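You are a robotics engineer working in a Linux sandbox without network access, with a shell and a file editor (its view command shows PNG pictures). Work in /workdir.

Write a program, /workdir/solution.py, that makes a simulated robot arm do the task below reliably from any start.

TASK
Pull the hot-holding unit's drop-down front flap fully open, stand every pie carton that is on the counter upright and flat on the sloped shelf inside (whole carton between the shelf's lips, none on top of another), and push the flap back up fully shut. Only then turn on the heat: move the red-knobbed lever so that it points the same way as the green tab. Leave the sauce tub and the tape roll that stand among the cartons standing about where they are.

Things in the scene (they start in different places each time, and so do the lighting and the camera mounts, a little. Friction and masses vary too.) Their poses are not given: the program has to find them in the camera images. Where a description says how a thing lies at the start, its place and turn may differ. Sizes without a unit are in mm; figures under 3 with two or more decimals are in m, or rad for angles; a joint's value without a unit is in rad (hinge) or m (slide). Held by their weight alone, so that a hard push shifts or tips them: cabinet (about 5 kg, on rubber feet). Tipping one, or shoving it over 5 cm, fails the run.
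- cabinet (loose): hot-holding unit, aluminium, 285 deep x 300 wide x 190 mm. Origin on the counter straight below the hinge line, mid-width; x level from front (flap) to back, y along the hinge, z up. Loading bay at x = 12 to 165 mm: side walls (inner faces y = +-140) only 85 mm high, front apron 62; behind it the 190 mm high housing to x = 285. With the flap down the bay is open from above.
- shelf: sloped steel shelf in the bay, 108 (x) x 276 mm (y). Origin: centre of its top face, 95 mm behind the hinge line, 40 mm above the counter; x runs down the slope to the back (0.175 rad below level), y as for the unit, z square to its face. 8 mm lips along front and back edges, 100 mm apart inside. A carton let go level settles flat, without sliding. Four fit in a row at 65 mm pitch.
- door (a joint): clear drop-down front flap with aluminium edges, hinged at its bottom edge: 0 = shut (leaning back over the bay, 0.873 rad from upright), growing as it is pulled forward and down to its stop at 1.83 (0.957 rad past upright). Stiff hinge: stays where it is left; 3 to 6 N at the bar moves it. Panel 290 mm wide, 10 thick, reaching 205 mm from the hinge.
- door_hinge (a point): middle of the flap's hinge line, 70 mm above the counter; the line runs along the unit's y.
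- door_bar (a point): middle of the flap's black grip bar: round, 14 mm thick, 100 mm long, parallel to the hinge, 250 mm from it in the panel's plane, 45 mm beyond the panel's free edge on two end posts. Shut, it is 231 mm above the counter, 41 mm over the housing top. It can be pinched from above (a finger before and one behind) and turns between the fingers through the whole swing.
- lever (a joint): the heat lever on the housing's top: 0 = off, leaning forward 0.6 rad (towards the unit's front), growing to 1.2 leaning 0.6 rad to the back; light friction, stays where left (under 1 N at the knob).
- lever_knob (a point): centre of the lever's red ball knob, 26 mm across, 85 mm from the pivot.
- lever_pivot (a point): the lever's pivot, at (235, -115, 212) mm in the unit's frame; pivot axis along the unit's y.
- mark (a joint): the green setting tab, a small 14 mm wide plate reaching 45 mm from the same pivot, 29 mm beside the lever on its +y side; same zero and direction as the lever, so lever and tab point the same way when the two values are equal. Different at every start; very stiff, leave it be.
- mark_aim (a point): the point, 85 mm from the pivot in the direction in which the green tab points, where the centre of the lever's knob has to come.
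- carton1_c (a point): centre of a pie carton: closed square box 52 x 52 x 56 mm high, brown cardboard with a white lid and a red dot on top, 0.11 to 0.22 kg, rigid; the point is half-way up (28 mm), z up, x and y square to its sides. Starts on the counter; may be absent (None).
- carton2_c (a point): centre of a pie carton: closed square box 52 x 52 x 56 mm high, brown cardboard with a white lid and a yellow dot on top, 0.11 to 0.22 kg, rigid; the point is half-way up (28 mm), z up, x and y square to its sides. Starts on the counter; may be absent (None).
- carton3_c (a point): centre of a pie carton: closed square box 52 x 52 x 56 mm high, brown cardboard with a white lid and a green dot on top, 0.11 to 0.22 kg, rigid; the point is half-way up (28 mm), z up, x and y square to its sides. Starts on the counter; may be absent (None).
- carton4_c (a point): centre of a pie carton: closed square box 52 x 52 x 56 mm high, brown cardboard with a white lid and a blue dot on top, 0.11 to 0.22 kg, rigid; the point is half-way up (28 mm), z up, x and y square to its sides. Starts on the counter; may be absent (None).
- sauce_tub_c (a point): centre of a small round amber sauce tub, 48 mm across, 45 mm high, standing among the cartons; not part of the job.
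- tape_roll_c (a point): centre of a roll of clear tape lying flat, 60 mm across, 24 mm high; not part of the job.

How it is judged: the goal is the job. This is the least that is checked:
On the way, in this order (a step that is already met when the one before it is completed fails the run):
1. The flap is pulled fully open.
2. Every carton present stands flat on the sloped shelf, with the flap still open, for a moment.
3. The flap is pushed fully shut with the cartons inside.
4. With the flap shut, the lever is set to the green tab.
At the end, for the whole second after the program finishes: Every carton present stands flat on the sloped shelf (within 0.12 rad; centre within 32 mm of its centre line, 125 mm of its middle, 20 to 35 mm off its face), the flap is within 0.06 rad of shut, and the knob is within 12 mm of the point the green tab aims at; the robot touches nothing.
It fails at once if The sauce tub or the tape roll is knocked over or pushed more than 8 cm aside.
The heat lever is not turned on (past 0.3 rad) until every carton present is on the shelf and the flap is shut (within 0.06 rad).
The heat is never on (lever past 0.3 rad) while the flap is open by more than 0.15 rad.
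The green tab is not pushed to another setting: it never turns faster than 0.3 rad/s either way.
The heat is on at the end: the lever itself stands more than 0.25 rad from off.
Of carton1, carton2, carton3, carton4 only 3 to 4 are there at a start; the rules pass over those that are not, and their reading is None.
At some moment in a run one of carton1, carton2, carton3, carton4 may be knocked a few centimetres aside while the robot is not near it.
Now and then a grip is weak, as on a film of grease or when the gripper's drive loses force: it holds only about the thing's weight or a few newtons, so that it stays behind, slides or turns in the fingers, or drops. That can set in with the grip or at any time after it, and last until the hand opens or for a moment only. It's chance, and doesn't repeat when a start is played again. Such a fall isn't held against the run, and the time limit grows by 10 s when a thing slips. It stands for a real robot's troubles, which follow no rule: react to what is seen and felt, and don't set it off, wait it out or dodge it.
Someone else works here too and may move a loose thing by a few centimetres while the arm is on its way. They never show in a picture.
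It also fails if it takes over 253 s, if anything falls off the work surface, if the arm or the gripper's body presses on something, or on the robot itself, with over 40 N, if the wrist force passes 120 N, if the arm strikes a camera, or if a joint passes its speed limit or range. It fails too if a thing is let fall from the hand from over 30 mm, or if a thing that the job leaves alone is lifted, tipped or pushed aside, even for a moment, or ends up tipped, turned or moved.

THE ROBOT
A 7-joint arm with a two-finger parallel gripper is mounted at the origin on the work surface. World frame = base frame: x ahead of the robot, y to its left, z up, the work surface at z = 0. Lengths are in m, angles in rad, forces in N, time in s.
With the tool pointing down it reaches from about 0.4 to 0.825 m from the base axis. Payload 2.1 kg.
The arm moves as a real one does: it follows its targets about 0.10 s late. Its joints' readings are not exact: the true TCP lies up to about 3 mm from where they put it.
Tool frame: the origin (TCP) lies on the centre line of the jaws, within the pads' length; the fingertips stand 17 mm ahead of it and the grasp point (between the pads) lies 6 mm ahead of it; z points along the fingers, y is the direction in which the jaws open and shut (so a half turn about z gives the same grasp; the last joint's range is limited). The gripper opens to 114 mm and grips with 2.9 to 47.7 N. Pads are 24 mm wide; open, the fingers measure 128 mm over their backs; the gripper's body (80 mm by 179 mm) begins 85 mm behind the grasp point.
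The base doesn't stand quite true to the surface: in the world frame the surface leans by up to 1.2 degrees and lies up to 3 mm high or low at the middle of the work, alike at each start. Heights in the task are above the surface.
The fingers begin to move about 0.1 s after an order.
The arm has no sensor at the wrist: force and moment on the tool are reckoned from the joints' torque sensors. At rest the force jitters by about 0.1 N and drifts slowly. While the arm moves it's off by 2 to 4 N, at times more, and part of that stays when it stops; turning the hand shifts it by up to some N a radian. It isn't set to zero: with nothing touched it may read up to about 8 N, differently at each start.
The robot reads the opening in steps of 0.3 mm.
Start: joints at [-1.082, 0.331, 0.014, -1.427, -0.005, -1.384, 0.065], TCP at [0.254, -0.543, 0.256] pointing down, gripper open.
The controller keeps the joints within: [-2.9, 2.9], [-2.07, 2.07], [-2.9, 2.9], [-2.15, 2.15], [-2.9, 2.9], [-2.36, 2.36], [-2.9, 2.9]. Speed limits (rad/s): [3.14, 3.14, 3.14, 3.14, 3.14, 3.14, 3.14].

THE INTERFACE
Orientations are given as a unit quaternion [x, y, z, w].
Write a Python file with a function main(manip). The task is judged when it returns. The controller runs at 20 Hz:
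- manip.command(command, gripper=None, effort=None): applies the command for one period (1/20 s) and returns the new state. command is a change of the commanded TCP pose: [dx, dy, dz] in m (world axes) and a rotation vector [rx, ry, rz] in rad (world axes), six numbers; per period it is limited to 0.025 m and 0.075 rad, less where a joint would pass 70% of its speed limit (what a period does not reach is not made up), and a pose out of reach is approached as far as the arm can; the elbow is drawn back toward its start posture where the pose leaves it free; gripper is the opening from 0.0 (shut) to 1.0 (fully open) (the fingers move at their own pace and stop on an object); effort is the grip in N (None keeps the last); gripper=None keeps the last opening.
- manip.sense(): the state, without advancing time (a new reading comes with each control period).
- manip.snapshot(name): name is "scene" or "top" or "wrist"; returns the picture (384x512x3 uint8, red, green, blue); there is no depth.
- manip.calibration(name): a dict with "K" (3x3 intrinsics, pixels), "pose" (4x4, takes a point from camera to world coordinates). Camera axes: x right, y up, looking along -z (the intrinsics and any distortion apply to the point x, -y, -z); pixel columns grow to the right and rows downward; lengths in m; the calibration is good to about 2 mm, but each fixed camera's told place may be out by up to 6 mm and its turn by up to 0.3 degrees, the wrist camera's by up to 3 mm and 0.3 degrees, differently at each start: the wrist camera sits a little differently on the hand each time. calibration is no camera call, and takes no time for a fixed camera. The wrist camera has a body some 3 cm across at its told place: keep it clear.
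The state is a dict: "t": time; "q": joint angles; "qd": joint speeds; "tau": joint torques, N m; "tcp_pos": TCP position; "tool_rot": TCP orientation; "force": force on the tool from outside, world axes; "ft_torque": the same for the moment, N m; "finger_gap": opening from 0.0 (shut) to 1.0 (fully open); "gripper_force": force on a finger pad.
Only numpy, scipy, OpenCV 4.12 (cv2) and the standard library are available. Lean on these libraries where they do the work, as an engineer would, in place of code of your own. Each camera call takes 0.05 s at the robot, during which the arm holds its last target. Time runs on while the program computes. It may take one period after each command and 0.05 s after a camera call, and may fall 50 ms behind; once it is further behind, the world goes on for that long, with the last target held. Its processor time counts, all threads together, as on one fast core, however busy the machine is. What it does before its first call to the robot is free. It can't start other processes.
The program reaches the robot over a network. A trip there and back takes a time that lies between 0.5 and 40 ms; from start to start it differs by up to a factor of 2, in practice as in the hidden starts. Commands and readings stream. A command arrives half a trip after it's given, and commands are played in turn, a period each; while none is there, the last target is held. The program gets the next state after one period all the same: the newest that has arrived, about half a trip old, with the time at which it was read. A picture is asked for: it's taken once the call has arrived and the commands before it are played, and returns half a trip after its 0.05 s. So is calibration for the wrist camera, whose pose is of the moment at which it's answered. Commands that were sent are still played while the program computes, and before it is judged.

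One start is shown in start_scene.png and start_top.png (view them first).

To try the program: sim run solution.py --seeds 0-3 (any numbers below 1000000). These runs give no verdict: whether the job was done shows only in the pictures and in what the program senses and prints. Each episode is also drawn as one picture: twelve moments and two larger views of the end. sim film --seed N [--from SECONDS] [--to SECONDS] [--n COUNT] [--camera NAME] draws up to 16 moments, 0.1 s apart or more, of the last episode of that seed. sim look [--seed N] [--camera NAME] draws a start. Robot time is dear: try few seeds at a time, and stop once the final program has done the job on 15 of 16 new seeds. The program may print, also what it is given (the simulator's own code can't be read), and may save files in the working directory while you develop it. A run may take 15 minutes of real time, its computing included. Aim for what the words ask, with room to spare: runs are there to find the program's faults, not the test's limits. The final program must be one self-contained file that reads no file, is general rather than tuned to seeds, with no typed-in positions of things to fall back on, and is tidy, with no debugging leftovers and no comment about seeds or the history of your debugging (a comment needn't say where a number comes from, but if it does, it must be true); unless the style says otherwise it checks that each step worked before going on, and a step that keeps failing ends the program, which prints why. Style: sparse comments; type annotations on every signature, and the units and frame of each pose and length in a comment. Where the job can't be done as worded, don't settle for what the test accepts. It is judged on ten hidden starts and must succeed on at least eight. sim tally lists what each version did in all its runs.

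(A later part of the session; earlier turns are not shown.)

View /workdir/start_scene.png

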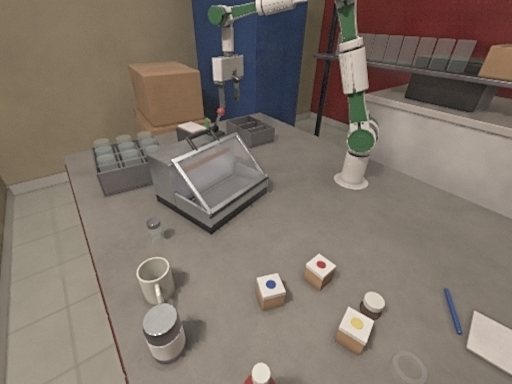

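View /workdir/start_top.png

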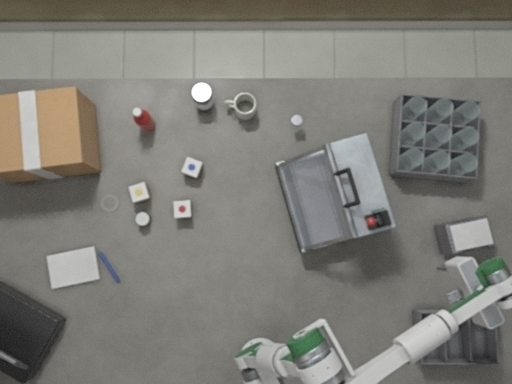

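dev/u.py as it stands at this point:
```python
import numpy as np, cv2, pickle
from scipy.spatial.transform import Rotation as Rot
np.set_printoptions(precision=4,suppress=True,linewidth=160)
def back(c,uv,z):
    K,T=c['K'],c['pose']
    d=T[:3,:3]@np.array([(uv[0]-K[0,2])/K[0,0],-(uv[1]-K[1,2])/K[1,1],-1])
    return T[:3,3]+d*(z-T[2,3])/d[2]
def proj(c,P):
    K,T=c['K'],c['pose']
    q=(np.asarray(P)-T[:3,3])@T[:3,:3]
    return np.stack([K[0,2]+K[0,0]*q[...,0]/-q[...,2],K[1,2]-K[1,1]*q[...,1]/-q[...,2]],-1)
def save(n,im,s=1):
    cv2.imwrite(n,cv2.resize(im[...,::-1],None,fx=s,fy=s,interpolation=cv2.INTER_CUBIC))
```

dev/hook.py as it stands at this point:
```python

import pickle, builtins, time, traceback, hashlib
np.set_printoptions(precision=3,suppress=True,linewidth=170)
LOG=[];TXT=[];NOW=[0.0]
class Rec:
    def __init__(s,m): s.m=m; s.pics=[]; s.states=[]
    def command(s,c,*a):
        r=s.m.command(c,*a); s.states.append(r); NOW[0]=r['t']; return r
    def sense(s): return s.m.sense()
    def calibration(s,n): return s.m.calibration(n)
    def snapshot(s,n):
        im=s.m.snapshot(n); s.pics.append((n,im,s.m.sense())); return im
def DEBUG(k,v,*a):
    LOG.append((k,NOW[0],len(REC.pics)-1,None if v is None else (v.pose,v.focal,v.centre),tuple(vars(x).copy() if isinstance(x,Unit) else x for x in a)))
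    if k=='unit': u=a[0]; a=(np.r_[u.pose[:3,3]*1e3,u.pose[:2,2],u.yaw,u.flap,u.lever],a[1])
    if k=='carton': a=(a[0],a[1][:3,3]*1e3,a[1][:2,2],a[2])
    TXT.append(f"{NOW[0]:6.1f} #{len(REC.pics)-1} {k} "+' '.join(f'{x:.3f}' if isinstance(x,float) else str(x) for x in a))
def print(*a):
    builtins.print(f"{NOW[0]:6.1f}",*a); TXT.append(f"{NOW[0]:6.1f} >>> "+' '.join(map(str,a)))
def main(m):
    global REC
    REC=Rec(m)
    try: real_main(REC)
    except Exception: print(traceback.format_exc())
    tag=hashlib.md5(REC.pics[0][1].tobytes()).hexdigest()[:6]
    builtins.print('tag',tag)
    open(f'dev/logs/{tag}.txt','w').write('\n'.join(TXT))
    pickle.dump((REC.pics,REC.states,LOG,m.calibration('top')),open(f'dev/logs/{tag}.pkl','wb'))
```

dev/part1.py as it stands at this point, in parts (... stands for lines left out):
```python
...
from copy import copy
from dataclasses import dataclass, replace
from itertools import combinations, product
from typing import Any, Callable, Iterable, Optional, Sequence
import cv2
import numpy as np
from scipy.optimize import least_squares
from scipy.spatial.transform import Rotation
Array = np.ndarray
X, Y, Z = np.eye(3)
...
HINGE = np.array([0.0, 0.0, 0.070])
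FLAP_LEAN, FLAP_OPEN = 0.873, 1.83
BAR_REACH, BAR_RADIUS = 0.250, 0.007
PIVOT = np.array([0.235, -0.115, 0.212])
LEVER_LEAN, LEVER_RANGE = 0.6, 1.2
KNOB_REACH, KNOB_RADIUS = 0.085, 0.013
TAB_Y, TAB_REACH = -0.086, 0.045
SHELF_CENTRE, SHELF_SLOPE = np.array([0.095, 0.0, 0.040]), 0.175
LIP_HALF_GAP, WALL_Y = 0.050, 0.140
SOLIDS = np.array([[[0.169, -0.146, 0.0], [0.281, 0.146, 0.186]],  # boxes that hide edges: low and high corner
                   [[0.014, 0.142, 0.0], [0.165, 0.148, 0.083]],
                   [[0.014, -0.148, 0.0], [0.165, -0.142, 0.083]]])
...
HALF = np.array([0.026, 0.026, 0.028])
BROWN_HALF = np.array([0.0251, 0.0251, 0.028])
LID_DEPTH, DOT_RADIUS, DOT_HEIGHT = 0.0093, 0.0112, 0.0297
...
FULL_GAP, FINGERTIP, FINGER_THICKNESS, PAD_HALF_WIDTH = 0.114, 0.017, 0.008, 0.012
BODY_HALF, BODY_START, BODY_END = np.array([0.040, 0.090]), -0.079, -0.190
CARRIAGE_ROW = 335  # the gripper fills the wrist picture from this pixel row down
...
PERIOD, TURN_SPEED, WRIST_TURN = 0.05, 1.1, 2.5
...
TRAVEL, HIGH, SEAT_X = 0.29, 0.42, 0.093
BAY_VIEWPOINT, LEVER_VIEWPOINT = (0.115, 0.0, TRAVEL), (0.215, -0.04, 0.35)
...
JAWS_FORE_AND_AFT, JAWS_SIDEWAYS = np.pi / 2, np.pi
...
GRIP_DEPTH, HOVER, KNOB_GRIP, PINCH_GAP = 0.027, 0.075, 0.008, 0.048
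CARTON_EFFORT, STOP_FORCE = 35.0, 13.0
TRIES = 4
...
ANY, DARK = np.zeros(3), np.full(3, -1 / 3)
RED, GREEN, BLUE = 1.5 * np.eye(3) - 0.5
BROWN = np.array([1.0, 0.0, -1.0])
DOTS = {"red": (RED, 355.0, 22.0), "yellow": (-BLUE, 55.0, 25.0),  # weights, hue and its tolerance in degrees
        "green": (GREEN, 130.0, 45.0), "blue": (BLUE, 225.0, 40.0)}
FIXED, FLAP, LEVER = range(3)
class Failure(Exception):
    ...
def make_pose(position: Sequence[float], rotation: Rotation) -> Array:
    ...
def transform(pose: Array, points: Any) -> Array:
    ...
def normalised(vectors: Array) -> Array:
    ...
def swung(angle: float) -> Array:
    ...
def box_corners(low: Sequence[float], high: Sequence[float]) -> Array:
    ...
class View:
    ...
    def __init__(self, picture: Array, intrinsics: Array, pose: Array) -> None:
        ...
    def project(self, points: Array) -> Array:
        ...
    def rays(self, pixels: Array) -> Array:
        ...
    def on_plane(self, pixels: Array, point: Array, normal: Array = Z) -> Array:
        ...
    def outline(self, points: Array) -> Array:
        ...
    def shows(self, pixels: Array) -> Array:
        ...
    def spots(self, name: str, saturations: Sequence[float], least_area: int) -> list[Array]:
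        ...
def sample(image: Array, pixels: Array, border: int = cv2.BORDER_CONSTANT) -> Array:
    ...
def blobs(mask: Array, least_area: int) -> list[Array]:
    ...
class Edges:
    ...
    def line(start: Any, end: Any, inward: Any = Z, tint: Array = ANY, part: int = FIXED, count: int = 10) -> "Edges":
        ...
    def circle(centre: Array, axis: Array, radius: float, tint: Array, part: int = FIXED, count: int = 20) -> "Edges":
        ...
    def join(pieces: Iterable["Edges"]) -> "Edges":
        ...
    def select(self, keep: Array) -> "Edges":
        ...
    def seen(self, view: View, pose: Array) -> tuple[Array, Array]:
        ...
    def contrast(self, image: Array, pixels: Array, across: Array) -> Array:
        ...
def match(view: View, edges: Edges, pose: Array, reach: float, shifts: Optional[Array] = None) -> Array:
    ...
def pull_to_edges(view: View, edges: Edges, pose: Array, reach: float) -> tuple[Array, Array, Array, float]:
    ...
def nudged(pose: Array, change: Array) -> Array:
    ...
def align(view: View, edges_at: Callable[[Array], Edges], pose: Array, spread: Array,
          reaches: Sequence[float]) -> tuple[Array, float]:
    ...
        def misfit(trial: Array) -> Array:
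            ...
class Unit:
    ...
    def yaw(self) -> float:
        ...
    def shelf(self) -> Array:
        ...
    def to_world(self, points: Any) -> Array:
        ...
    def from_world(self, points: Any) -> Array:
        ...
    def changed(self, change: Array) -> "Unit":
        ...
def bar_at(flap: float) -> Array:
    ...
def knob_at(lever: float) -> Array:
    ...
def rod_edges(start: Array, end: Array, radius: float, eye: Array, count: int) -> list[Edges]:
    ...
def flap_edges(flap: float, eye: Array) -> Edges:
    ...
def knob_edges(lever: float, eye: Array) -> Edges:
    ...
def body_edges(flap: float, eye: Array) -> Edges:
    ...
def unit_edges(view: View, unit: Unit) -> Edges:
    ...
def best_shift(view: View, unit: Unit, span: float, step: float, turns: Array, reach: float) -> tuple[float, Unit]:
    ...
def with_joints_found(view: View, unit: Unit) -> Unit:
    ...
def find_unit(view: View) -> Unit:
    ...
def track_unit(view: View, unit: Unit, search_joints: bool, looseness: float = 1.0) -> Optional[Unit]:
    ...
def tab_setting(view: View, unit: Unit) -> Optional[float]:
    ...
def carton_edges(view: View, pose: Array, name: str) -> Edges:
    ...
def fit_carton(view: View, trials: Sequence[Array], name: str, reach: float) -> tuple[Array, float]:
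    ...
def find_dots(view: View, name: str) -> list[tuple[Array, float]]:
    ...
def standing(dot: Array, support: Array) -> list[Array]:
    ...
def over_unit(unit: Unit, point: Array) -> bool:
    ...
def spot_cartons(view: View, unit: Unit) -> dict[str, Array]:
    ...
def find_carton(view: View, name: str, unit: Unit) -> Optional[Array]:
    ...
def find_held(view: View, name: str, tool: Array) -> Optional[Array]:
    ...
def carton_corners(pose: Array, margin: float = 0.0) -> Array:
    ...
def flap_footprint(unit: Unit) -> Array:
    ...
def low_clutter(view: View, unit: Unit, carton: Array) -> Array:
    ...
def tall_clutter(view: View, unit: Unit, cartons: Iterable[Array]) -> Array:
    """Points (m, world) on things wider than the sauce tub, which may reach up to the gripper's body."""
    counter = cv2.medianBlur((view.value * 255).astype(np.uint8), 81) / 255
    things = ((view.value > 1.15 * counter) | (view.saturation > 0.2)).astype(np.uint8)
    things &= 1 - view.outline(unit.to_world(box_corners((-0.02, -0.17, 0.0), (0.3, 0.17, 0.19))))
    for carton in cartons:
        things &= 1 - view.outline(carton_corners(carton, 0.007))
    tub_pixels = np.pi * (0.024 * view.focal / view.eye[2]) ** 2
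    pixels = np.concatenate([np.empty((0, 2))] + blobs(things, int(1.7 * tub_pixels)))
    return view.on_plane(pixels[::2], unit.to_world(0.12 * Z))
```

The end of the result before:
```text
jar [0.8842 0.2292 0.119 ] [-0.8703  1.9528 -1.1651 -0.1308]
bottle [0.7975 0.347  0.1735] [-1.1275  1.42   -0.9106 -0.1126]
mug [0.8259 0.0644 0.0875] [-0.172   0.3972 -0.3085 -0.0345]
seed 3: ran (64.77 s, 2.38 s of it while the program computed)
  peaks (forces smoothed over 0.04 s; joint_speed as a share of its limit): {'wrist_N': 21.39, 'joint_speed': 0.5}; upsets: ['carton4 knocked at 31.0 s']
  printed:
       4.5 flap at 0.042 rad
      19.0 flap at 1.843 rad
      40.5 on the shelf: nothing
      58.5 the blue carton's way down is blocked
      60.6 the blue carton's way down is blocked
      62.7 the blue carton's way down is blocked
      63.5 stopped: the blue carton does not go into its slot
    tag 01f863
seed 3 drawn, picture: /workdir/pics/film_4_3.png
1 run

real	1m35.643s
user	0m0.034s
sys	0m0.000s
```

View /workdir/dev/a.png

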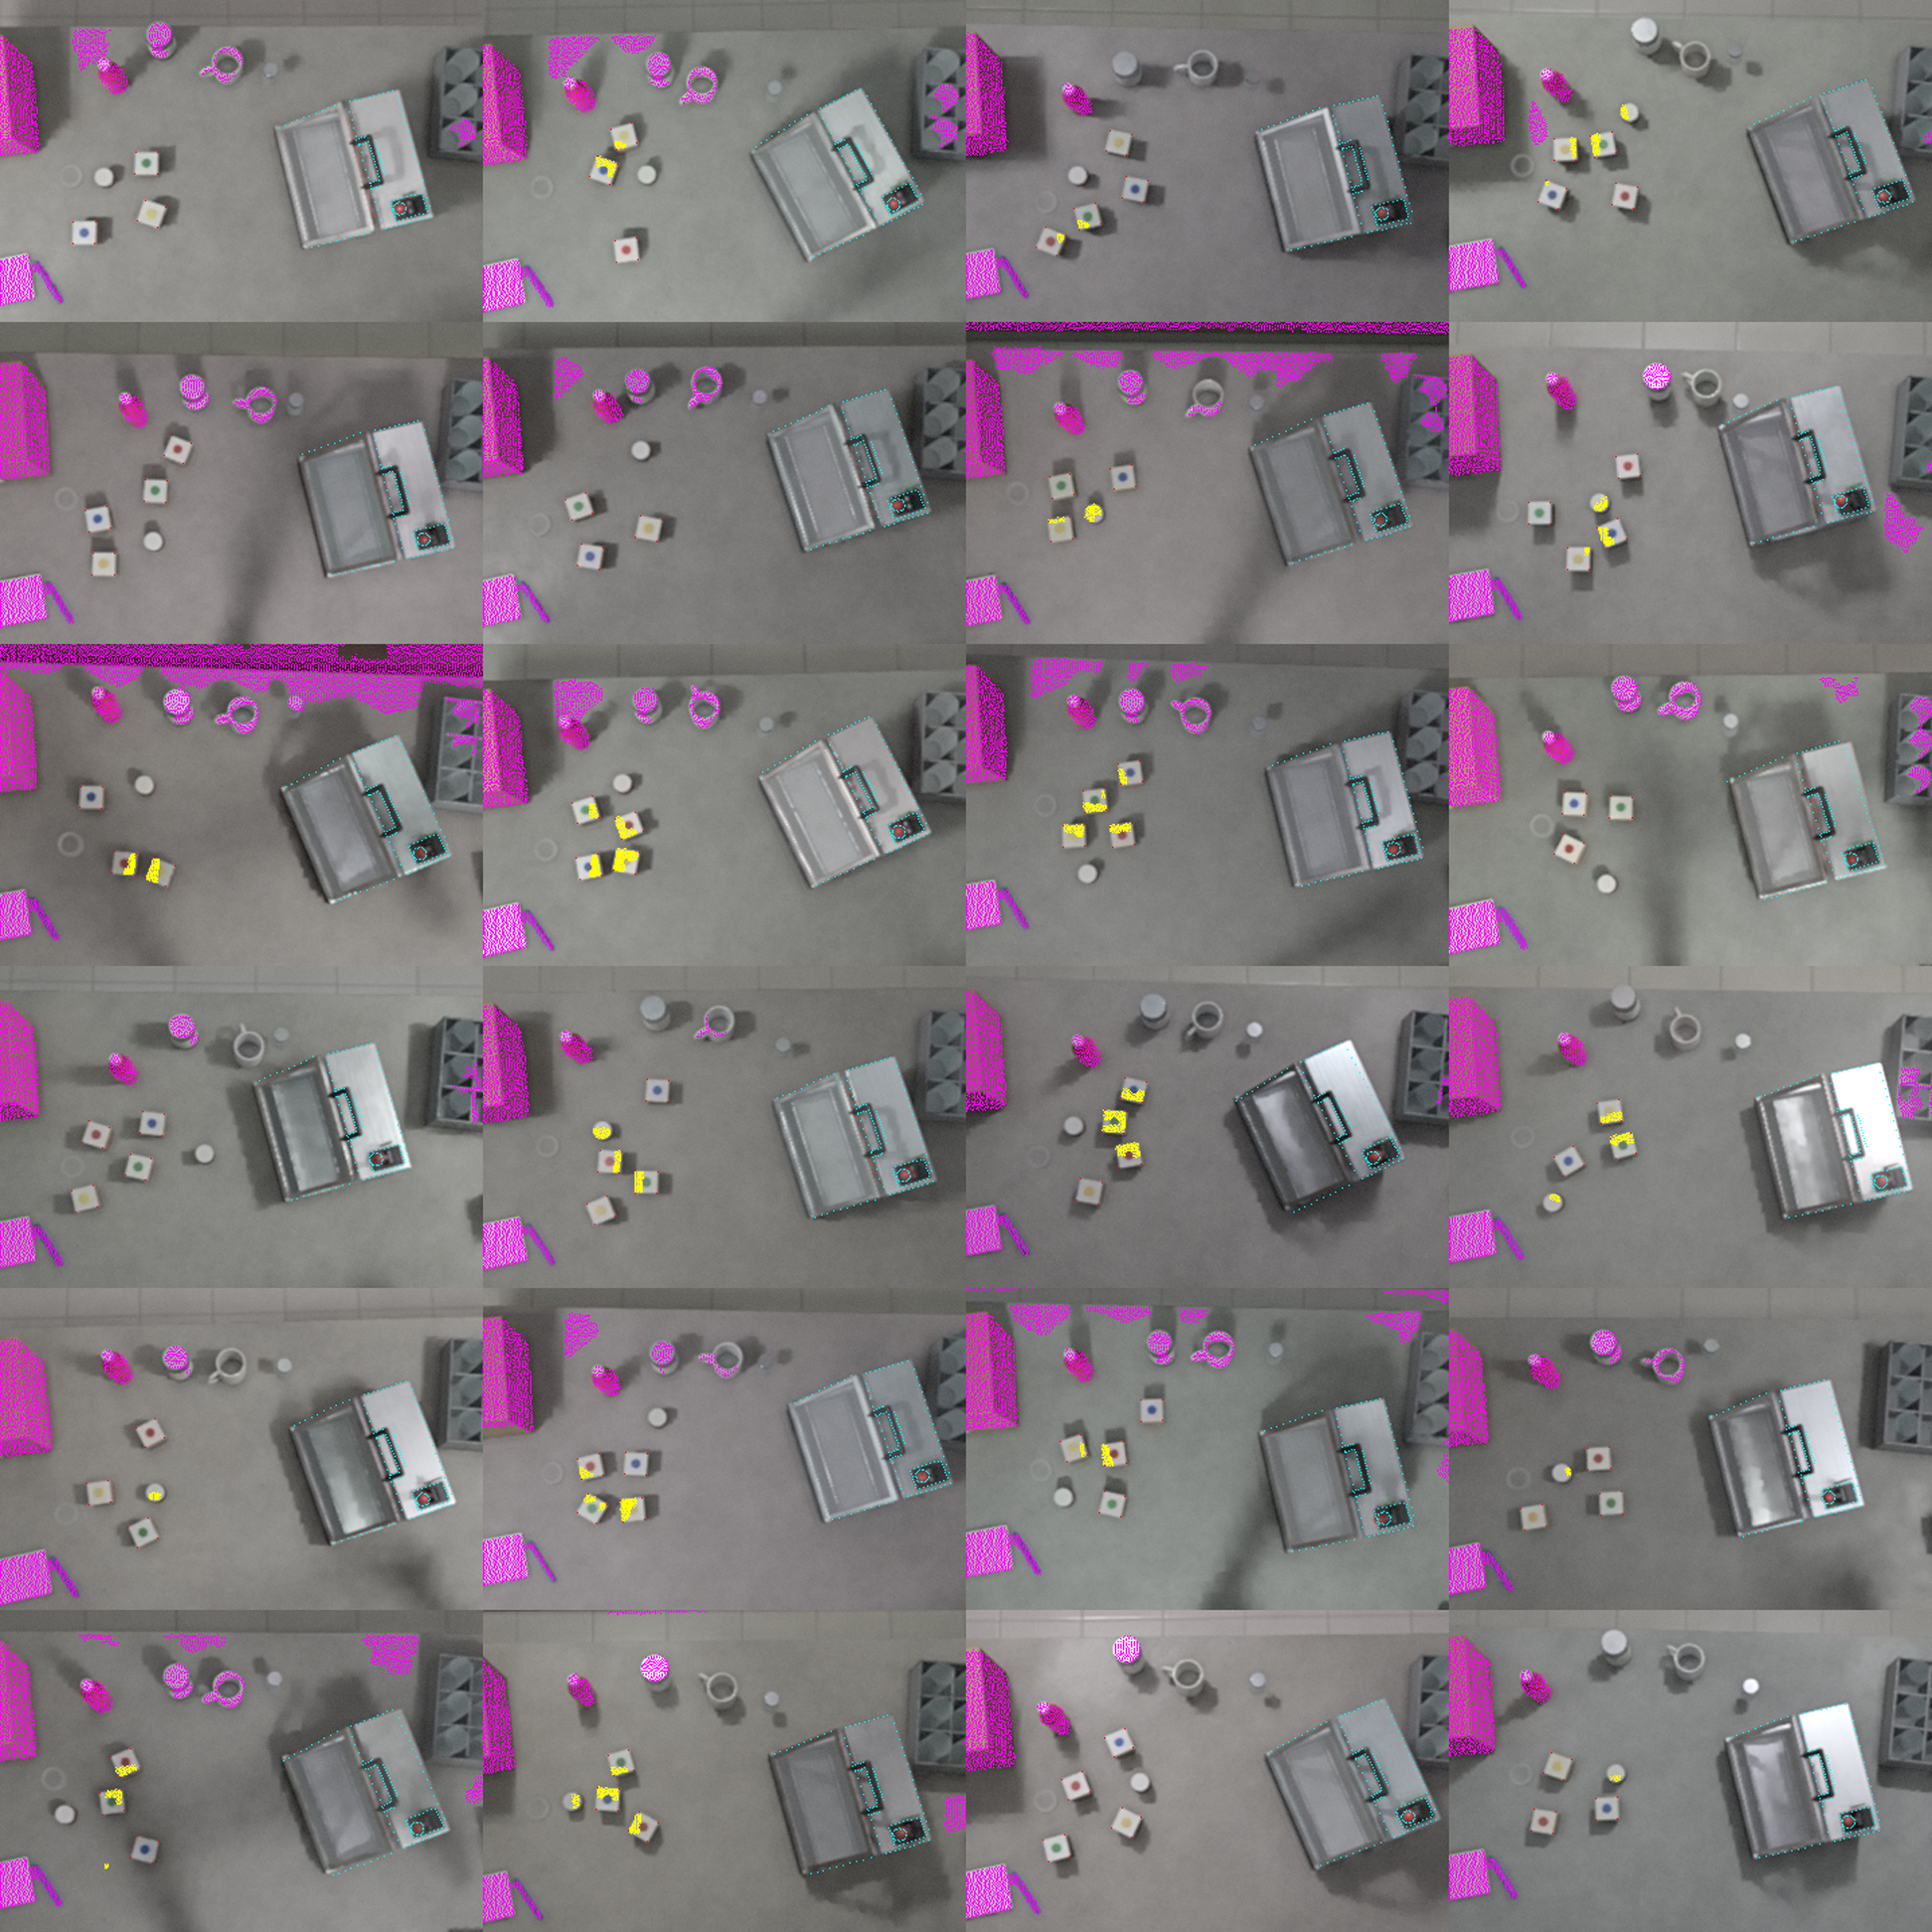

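```bash
cd /workdir/dev; awk '!/drag/ || NR%4==0' logs/01f863.txt | cut -c1-170; cat > show.py <<'E'
import sys
from u import *
P=pickle.load(open(f'logs/{sys.argv[1]}.pkl','rb'))[0]
ims=[P[int(i)][1].copy() for i in sys.argv[3:]];n=int(sys.argv[2])
for im,i in zip(ims,sys.argv[3:]): cv2.putText(im,i,(5,20),0,.6,(255,255,0),2)
while len(ims)%n: ims.append(ims[0]*0)
save('a.png',np.vstack([np.hstack(ims[r:r+n]) for r in range(0,len(ims),n)]),2 if len(ims)<=2 else 1)
E
python3 show.py 01f863 2 10 11
```

View /workdir/dev/a.png

```text
   0.0 #0 top 0.690 0.283
   0.0 #0 spot red 0.877
   0.0 #0 spot yellow 0.890
   0.0 #0 spot green 0.899
   0.0 #0 spot blue 0.871
   4.0 #0 trim [ 2.017  1.501 -2.197] [-0.    -0.     0.002]
   4.5 #1 unit [ 509.037 -129.763    6.128    0.006    0.011   -1.196    0.042    0.054] [(0.68, 0.92), (0.68, 0.92)]
   4.5 >>> flap at 0.042 rad
   8.5 #1 drag 0.054 0.042 2.343 [-0.016  0.092] [0. 0.] 13.496 25.000
   8.7 #1 drag 0.098 0.061 6.202 [-2.514  0.559] [0. 0.] 13.496 25.000
   8.9 #1 drag 0.174 0.132 7.265 [-5.052 -1.731] [-0.228  0.   ] 13.496 25.001
   9.1 #1 drag 0.264 0.224 7.868 [-6.136 -0.159] [-0.576  0.   ] 13.496 25.004
   9.3 #1 drag 0.354 0.313 6.479 [-6.444  0.534] [-0.948  0.   ] 13.496 24.999
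   9.5 #1 drag 0.444 0.401 7.646 [-3.754  2.667] [-1.353  0.   ] 13.496 24.998
   9.7 #1 drag 0.534 0.490 6.905 [-0.84   1.418] [-1.438  0.009] 13.496 24.998
   9.9 #1 drag 0.624 0.578 6.655 [-1.828  2.016] [-1.475  0.023] 13.496 24.998
  10.1 #1 drag 0.714 0.665 5.935 [-0.572  3.659] [-1.5    0.059] 13.496 24.997
  10.3 #1 drag 0.804 0.752 5.276 [-1.513  2.75 ] [-1.5    0.137] 13.496 25.001
  10.5 #1 drag 0.894 0.842 5.103 [2.348 3.007] [-1.5  0.2] 13.496 24.999
  10.7 #1 drag 0.984 0.930 6.643 [1.321 3.77 ] [-1.5    0.387] 13.496 25.000
  10.9 #1 drag 1.074 1.017 4.180 [3.073 3.356] [-1.472  0.54 ] 13.496 24.995
  11.1 #1 drag 1.164 1.106 4.763 [1.197 3.686] [-1.436  0.668] 13.496 24.995
  11.3 #1 drag 1.254 1.196 4.713 [-1.164  3.612] [-1.436  0.751] 13.496 24.994
  11.5 #1 drag 1.344 1.285 3.975 [0.059 3.846] [-1.436  0.815] 13.496 24.992
  11.7 #1 drag 1.434 1.374 3.735 [0.219 2.539] [-1.436  0.949] 13.496 24.994
  11.9 #1 drag 1.524 1.463 2.070 [-1.374  4.875] [-1.436  1.03 ] 13.496 24.994
  12.1 #1 drag 1.607 1.567 2.884 [-0.454  4.391] [-1.436  1.17 ] 13.496 24.995
  12.3 #1 drag 1.661 1.641 2.912 [-1.539  2.668] [-1.436  1.268] 13.496 25.000
  12.5 #1 drag 1.698 1.683 0.699 [-0.26   2.685] [-1.436  1.28 ] 13.496 25.001
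  12.7 #1 drag 1.724 1.709 2.645 [-1.838  2.885] [-1.436  1.448] 13.496 24.999
  12.9 #1 drag 1.743 1.731 1.666 [-0.942  3.623] [-1.436  1.503] 13.496 25.000
  13.1 #1 drag 1.759 1.747 1.668 [-1.251  3.284] [-1.436  1.66 ] 13.496 24.999
  13.3 #1 drag 1.775 1.766 1.706 [0.552 3.216] [-1.436  1.753] 13.496 25.001
  13.5 #1 drag 1.791 1.785 2.120 [1.202 4.461] [-1.436  1.888] 13.496 25.002
  13.7 #1 drag 1.807 1.801 2.085 [0.676 3.873] [-1.436  2.128] 13.496 25.003
  13.9 #1 drag 1.823 1.818 1.712 [0.945 2.138] [-1.436  2.176] 13.496 25.004
  14.1 #1 drag 1.839 1.834 1.340 [1.776 2.568] [-1.436  2.203] 13.496 25.002
  14.3 #1 drag 1.855 1.846 4.419 [3.465 1.296] [-1.425  2.218] 13.496 25.001
  14.5 #1 drag 1.871 1.848 12.042 [ 9.026 -1.368] [-1.086  2.218] 13.496 25.000
  19.0 #2 unit [ 510.824 -129.911    5.272    0.006    0.013   -1.197    1.843    0.088] [(0.75, 0.97), (0.75, 0.97)]
  19.0 >>> flap at 1.843 rad
  19.0 #3 spot red 0.879
  19.0 #3 spot yellow 0.890
  19.0 #3 spot green 0.902
  19.0 #3 spot blue 0.870
  22.1 #4 carton red [478.926 223.865  41.991] [0.036 0.018] 1.000
  22.1 #4 grasp red Grasp(yaw=np.float64(1.4165521007708597), lean=0.0, gap=np.float64(0.078), merit=np.float64(0.9788916238239196))
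  24.2 #5 carton red [479.545 223.222  32.778] [0.009 0.034] 0.958
  26.1 #6 carton red [479.678 223.298  31.215] [0.004 0.039] 0.986
  26.6 #7 carton red [479.148 223.694  31.644] [0.01  0.043] 0.963
  27.9 #8 carton red [479.138 223.872  52.139] [0.002 0.036] 0.981
  27.9 #8 held [-0.349 -0.716 18.725] (array([-0.234, -0.521, 18.786]), array([ 0.036, -0.003])) 0.052 34.991
  31.8 #9 carton red [ 554.802 -233.125  277.88 ] [-0.017  0.031] 1.000
  31.8 #9 held (array([ 0.04 ,  0.156, 18.456]), array([ 0.036, -0.005])) 0.052 34.991
  31.8 #9 unit [ 511.72  -130.709    5.45     0.004    0.019   -1.195    1.842    0.088] [(0.67, 0.96), (0.67, 0.96)]
  31.8 #9 slot -0.100 0.014
  33.5 #10 carton red [ 453.852 -252.73   155.93 ] [0.    0.006] 0.911
  33.5 #10 held (array([-0.076, -0.129, 18.579]), array([0.041, 0.004])) 0.052 34.991
  33.5 #10 unit [ 511.663 -130.09     3.912    0.005    0.019   -1.195    1.849    0.088] [(0.82, 1.0), (0.82, 1.0)]
  33.5 #10 slot -0.100 0.014
  36.6 #10 seat True [ 0.33  -0.13   4.813]
  40.5 #11 unit [ 512.008 -130.647    4.551    0.003    0.022   -1.196    1.828    0.088] [(0.77, 1.0), (0.77, 1.0)]
  40.5 #11 carton red [ 460.266 -256.975   88.498] [ 0.056 -0.116] 0.919
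  40.5 #11 shelf red [ -2.02  -95.26   41.321] [-0.028 -0.001] 0.014
  40.5 >>> on the shelf: nothing
  40.5 #12 spot red 0.300
  40.5 #12 spot yellow 0.888
  40.5 #12 spot green 0.901
  40.5 #12 spot blue 0.886
  45.0 #13 carton blue [454.998 476.002  34.375] [-0.007  0.029] 0.750
  45.0 #13 grasp blue Grasp(yaw=np.float64(-0.2841573862565362), lean=0.0, gap=np.float64(0.078), merit=np.float64(0.9108186419250327))
  46.6 #14 carton blue [454.549 476.18   28.666] [0.018 0.009] 0.917
  48.6 #15 carton blue [454.601 476.154  27.202] [0.02  0.009] 0.944
  49.1 #16 carton blue [454.438 476.032  26.956] [0.022 0.009] 0.911
  50.2 #17 carton blue [454.495 475.953  47.221] [0.02  0.008] 0.946
  50.2 #17 held [-0.52   0.385 19.457] (array([-0.42 ,  0.316, 19.424]), array([ 0.017, -0.012])) 0.052 34.914
  54.5 #17 trim [-1.222  0.086 -1.156] [ 0.     0.003 -0.001]
  55.4 #18 carton blue [ 554.239 -231.62   276.124] [-0.02   0.009] 0.981
  55.4 #18 held (array([-0.314,  0.109, 19.24 ]), array([ 0.017, -0.018])) 0.052 34.913
  55.4 #18 unit [ 511.772 -131.254    4.685    0.002    0.025   -1.196    1.824    0.088] [(0.7, 0.97), (0.7, 0.97)]
  55.4 #18 slot -0.100 0.014
  57.2 #19 carton blue [ 452.346 -252.439  154.876] [-0.014 -0.008] 0.907
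  57.2 #19 held (array([-0.263,  0.018, 19.081]), array([ 0.016, -0.017])) 0.052 34.914
  57.2 #19 unit [ 511.493 -130.464    3.823    0.002    0.026   -1.196    1.83     0.088] [(0.84, 0.97), (0.84, 0.97)]
  57.2 #19 slot -0.100 0.014
  58.5 >>> the blue carton's way down is blocked
  59.3 #20 carton blue [ 451.828 -251.408  153.71 ] [-0.015 -0.006] 0.907
  59.3 #20 held (array([-0.258, -0.005, 19.034]), array([ 0.018, -0.018])) 0.052 34.913
  59.3 #20 unit [ 511.778 -130.768    3.831    0.003    0.026   -1.199    1.837    0.088] [(0.85, 0.94), (0.85, 0.94)]
  59.3 #20 slot -0.100 0.014
  60.6 >>> the blue carton's way down is blocked
  61.4 #21 carton blue [ 451.825 -251.589  153.704] [-0.01  -0.005] 0.907
  61.4 #21 held (array([-0.293, -0.069, 19.061]), array([ 0.019, -0.013])) 0.052 34.913
  61.4 #21 unit [ 511.578 -130.698    3.908    0.003    0.026   -1.196    1.844    0.088] [(0.82, 0.91), (0.82, 0.91)]
  61.4 #21 slot -0.100 0.014
  62.7 >>> the blue carton's way down is blocked
  63.5 >>> stopped: the blue carton does not go into its slot
Traceback (most recent call last):
  File "/workdir/dev/show.py", line 3, in <module>
    P=pickle.load(open(f'logs/{sys.argv[1]}.pkl','rb'))[0]
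      ~~~~~~~~~~~^^^^^^^^^^^^^^^^^^^^^^^^^^^^^^^^^^^^^^
ModuleNotFoundError: No module named 'program'
```

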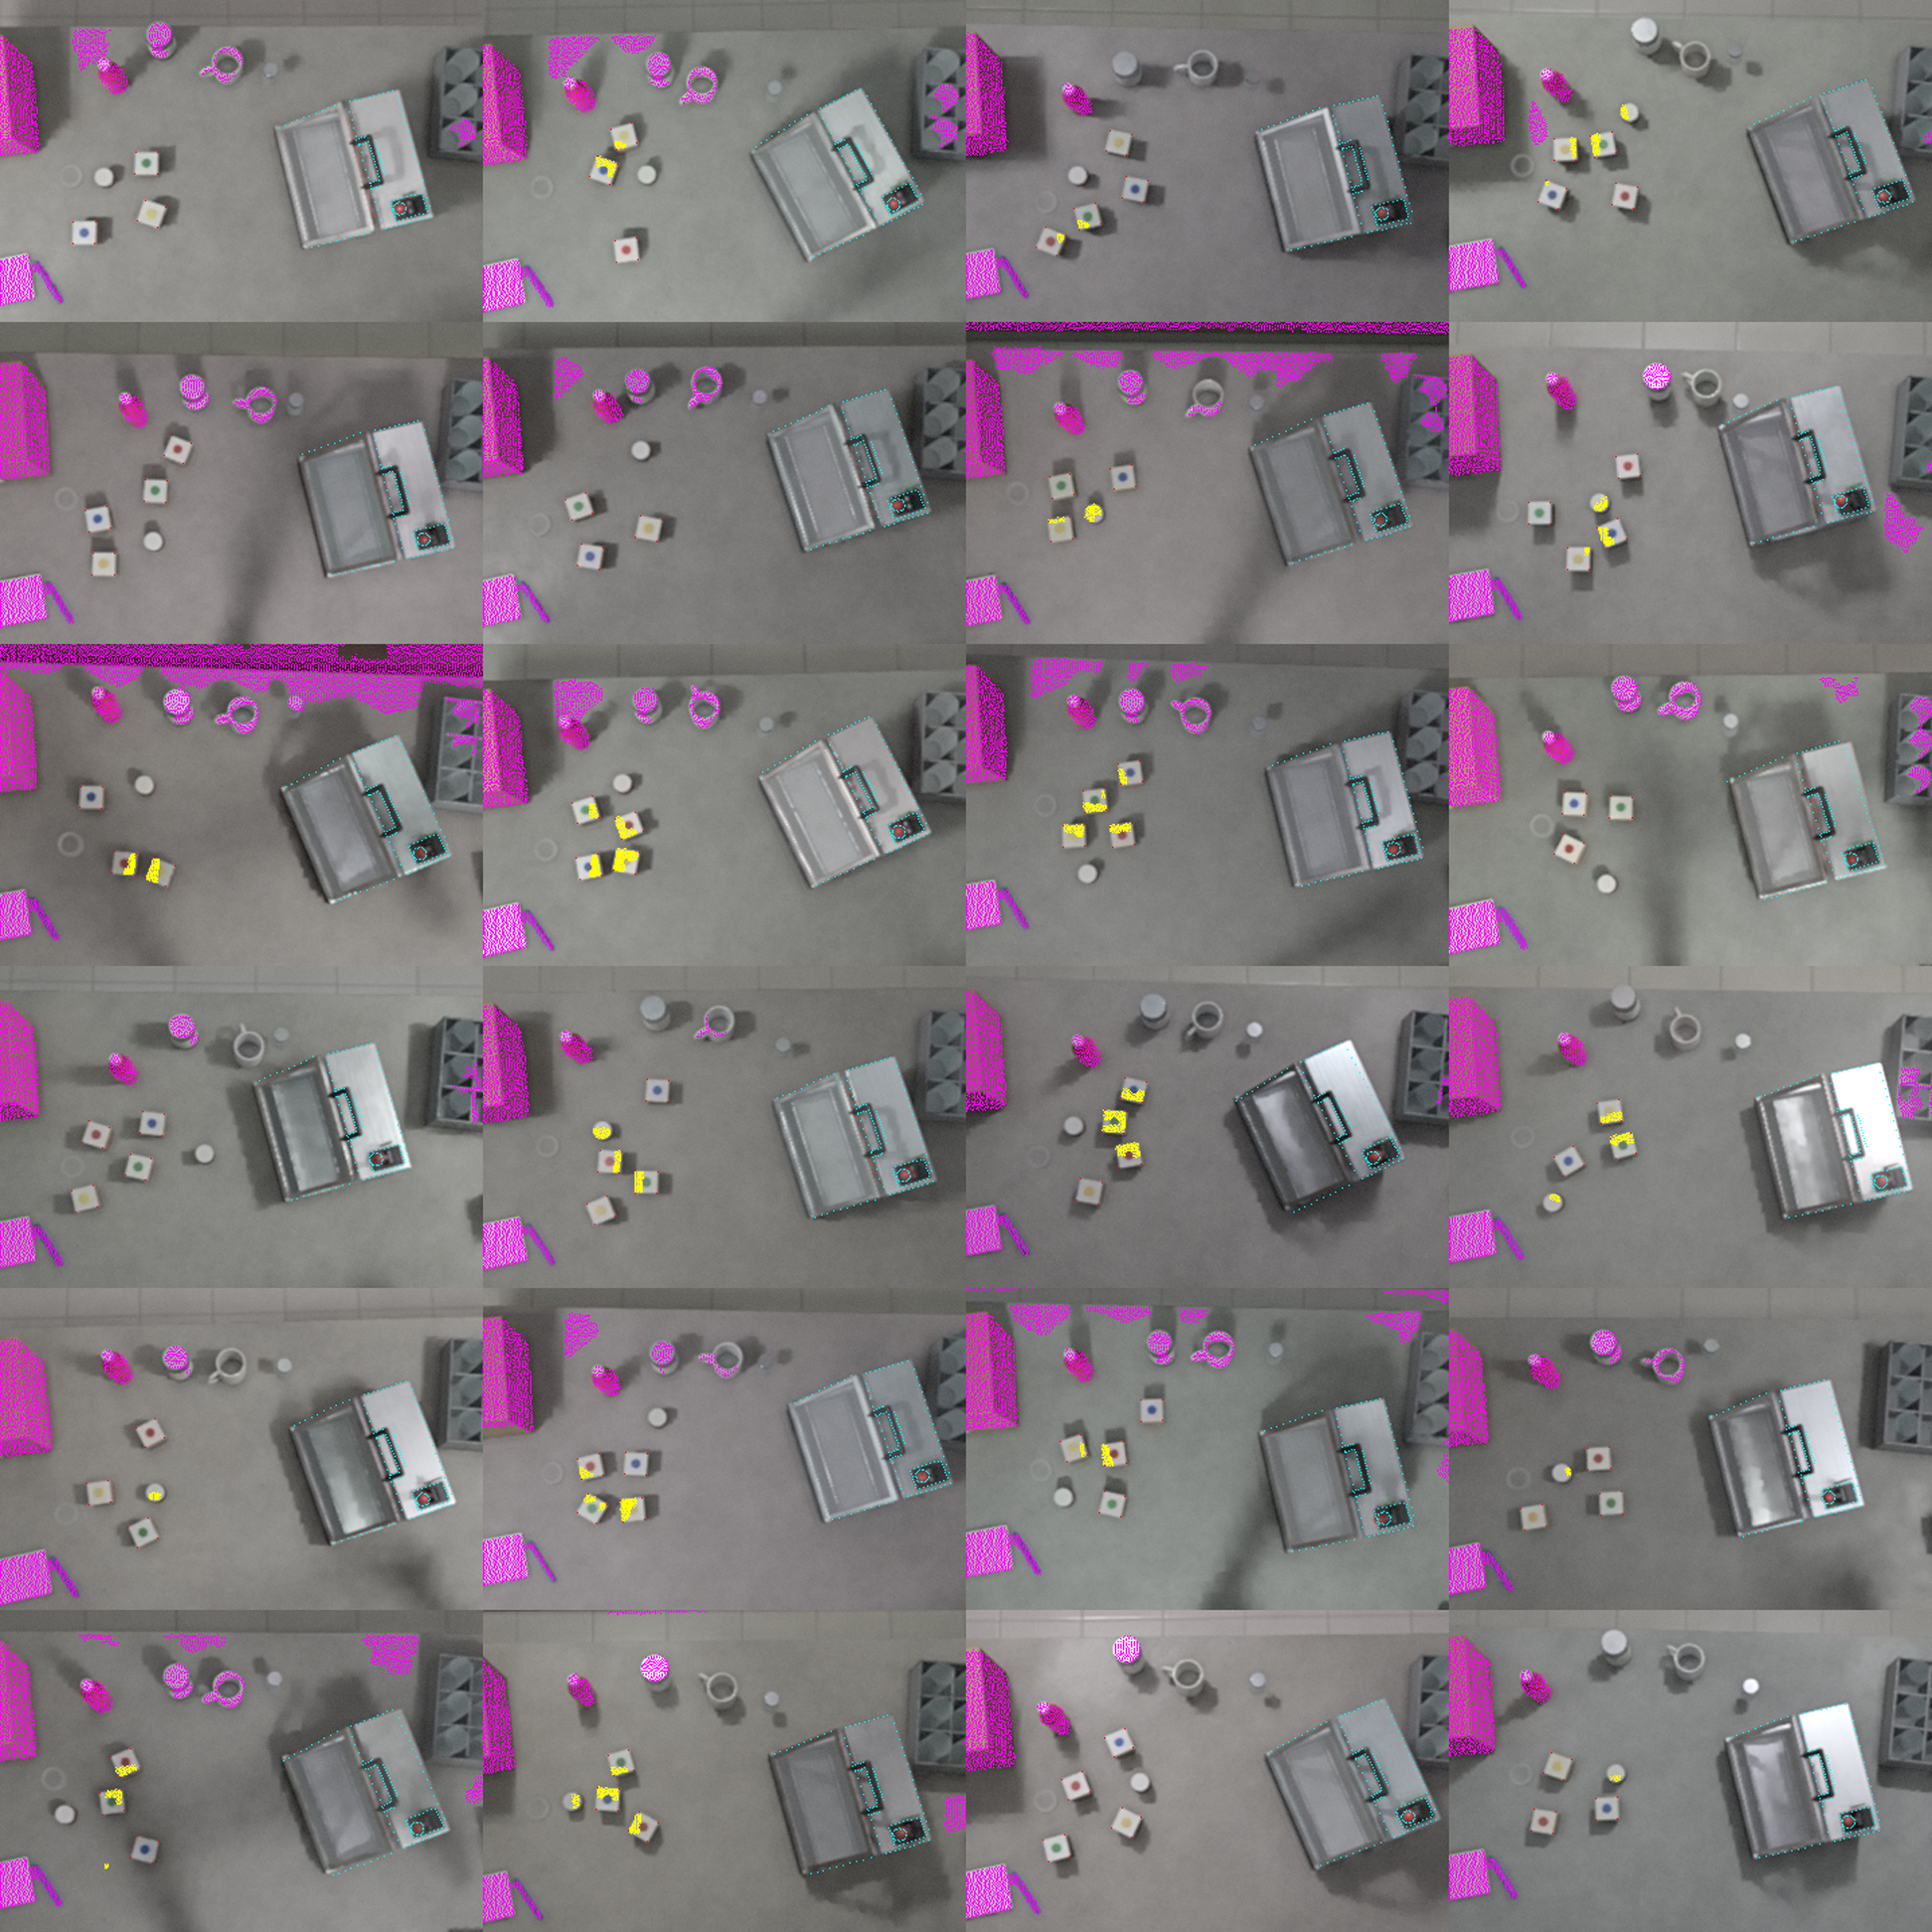

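```bash
cd /workdir/dev; python3 - <<'E'
s=open('hook.py').read().replace("isinstance(x,Unit)","isinstance(x,(Unit,Grasp))");open('hook.py','w').write(s)
open('program.py','w').write("class Grasp: pass\n")
s=open('part1.py').read()
s=s.replace("things = ((view.value > 1.15 * counter)","things = ((view.value > 1.2 * np.maximum(counter, np.median(view.value)))")
open('part1.py','w').write(s)
E
cat > rp.py <<'E'
import builtins,pickle,time,sys
from u import *
builtins.DEBUG=lambda *a:None
import importlib.util,types
M=types.ModuleType('M');sys.modules['M']=M;exec(open('part1.py').read()+open('part2.py').read(),M.__dict__);globals().update({k:v for k,v in M.__dict__.items() if not k.startswith('__')})
class Run:
    def __init__(s,tag):
        s.pics,s.states,s.log,s.top=pickle.load(open(f'logs/{tag}.pkl','rb'))
        s.cam={e[2]:e[3] for e in s.log if e[3] is not None}
        s.units={e[2]:Unit(**e[4][0]) for e in s.log if e[0]=='unit'}
    def unit(s,i): return s.units[max(k for k in s.units if k<=max(i,1))]
    def tool(s,i): st=s.pics[i][2];return make_pose(st['tcp_pos'],Rotation.from_quat(st['tool_rot']))
    def view(s,i,pre=lambda x:x):
        n,im,st=s.pics[i]
        if n=='top': return View(pre(im),s.top['K'],s.top['pose'])
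        j=max(k for k in s.cam if k<=i and s.pics[k][0]=='wrist');pose,f,c=s.cam[j];pose=s.tool(i)@np.linalg.inv(s.tool(j))@pose
        v=View(pre(im),np.array([[f,0,c[0]],[0,f,c[1]],[0,0,1]]),pose);g=st['finger_gap']*.057
        for sg in(-1,1): v.hidden|=v.outline(transform(s.tool(i),box_corners((-.014,sg*g,.019),(.014,sg*(g+.012),-.08))))
        v.hidden[335:]=1
        return v
E
cat > t5.py <<'E'
from rp import *
R=Run('01f863')
for gam in (1,1.6,2.2,3):
  for bl in (0.7,):
    out=[]
    for i,n in [(4,'red'),(5,'red'),(6,'red'),(13,'blue'),(14,'blue'),(15,'blue'),(11,'red')]:
        v=R.view(i);v.rgb=cv2.GaussianBlur((160*(R.pics[i][1]/160.)**gam/gam**.7).astype('f4'),(0,0),bl)
        p=find_carton(v,n,R.unit(i));out.append(np.nan if p is None else p[2,3]*1e3)
    u=[]
    for i in (1,2,11):
        v=R.view(i);v.rgb=cv2.GaussianBlur((160*(R.pics[i][1]/160.)**gam/gam**.7).astype('f4'),(0,0),bl);u.append(track_unit(v,R.unit(i),False).pose[2,3]*1e3)
    print(gam,np.round(out,1),np.round(u,1))
v=R.view(4);p=find_carton(v,'red',R.unit(4));q=v.project(p[:3,3]+.028*Z).round().astype(int);print(R.pics[4][1][q[1]+14,q[0]-30:q[0]+30].mean(1).round())
v=R.view(6);p=find_carton(v,'red',R.unit(4));q=v.project(p[:3,3]+.028*Z).round().astype(int);print(R.pics[6][1][q[1]+34,q[0]+35:q[0]+60].mean(1).round())
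E
python3 t5.py
```

```text
1 [42.  32.8 31.2 34.4 28.7 27.2 88.5] [6.2 5.2 4.3]
1.6 [43.7 31.1 30.5  nan 29.8 27.  83.8] [5.6 5.2 3.9]
2.2 [43.1 32.7 31.6 36.5 29.5 27.6 96.9] [5.5 5.3 4. ]
3 [41.  32.3 30.4 35.5  nan  nan 94.6] [4.8 5.3 4.1]
[ 62.  65.  61.  62.  58.  64.  56.  59.  46.  48.  89. 162. 177. 172. 169. 172. 169. 168. 168. 168. 167. 168. 166. 168. 168. 168. 167. 167. 169. 170. 171.
 170. 168. 169. 172. 166. 168. 167. 168. 166. 166. 167. 169. 170. 168. 169. 167. 167. 164. 166. 169. 172. 147. 118. 109. 115. 115. 117. 118. 119.]
[123. 123. 121. 113. 111. 107. 105. 103. 101. 101. 100.  94. 106. 115. 116. 119. 117. 122. 119. 117. 121. 118. 124. 119. 123.]
```

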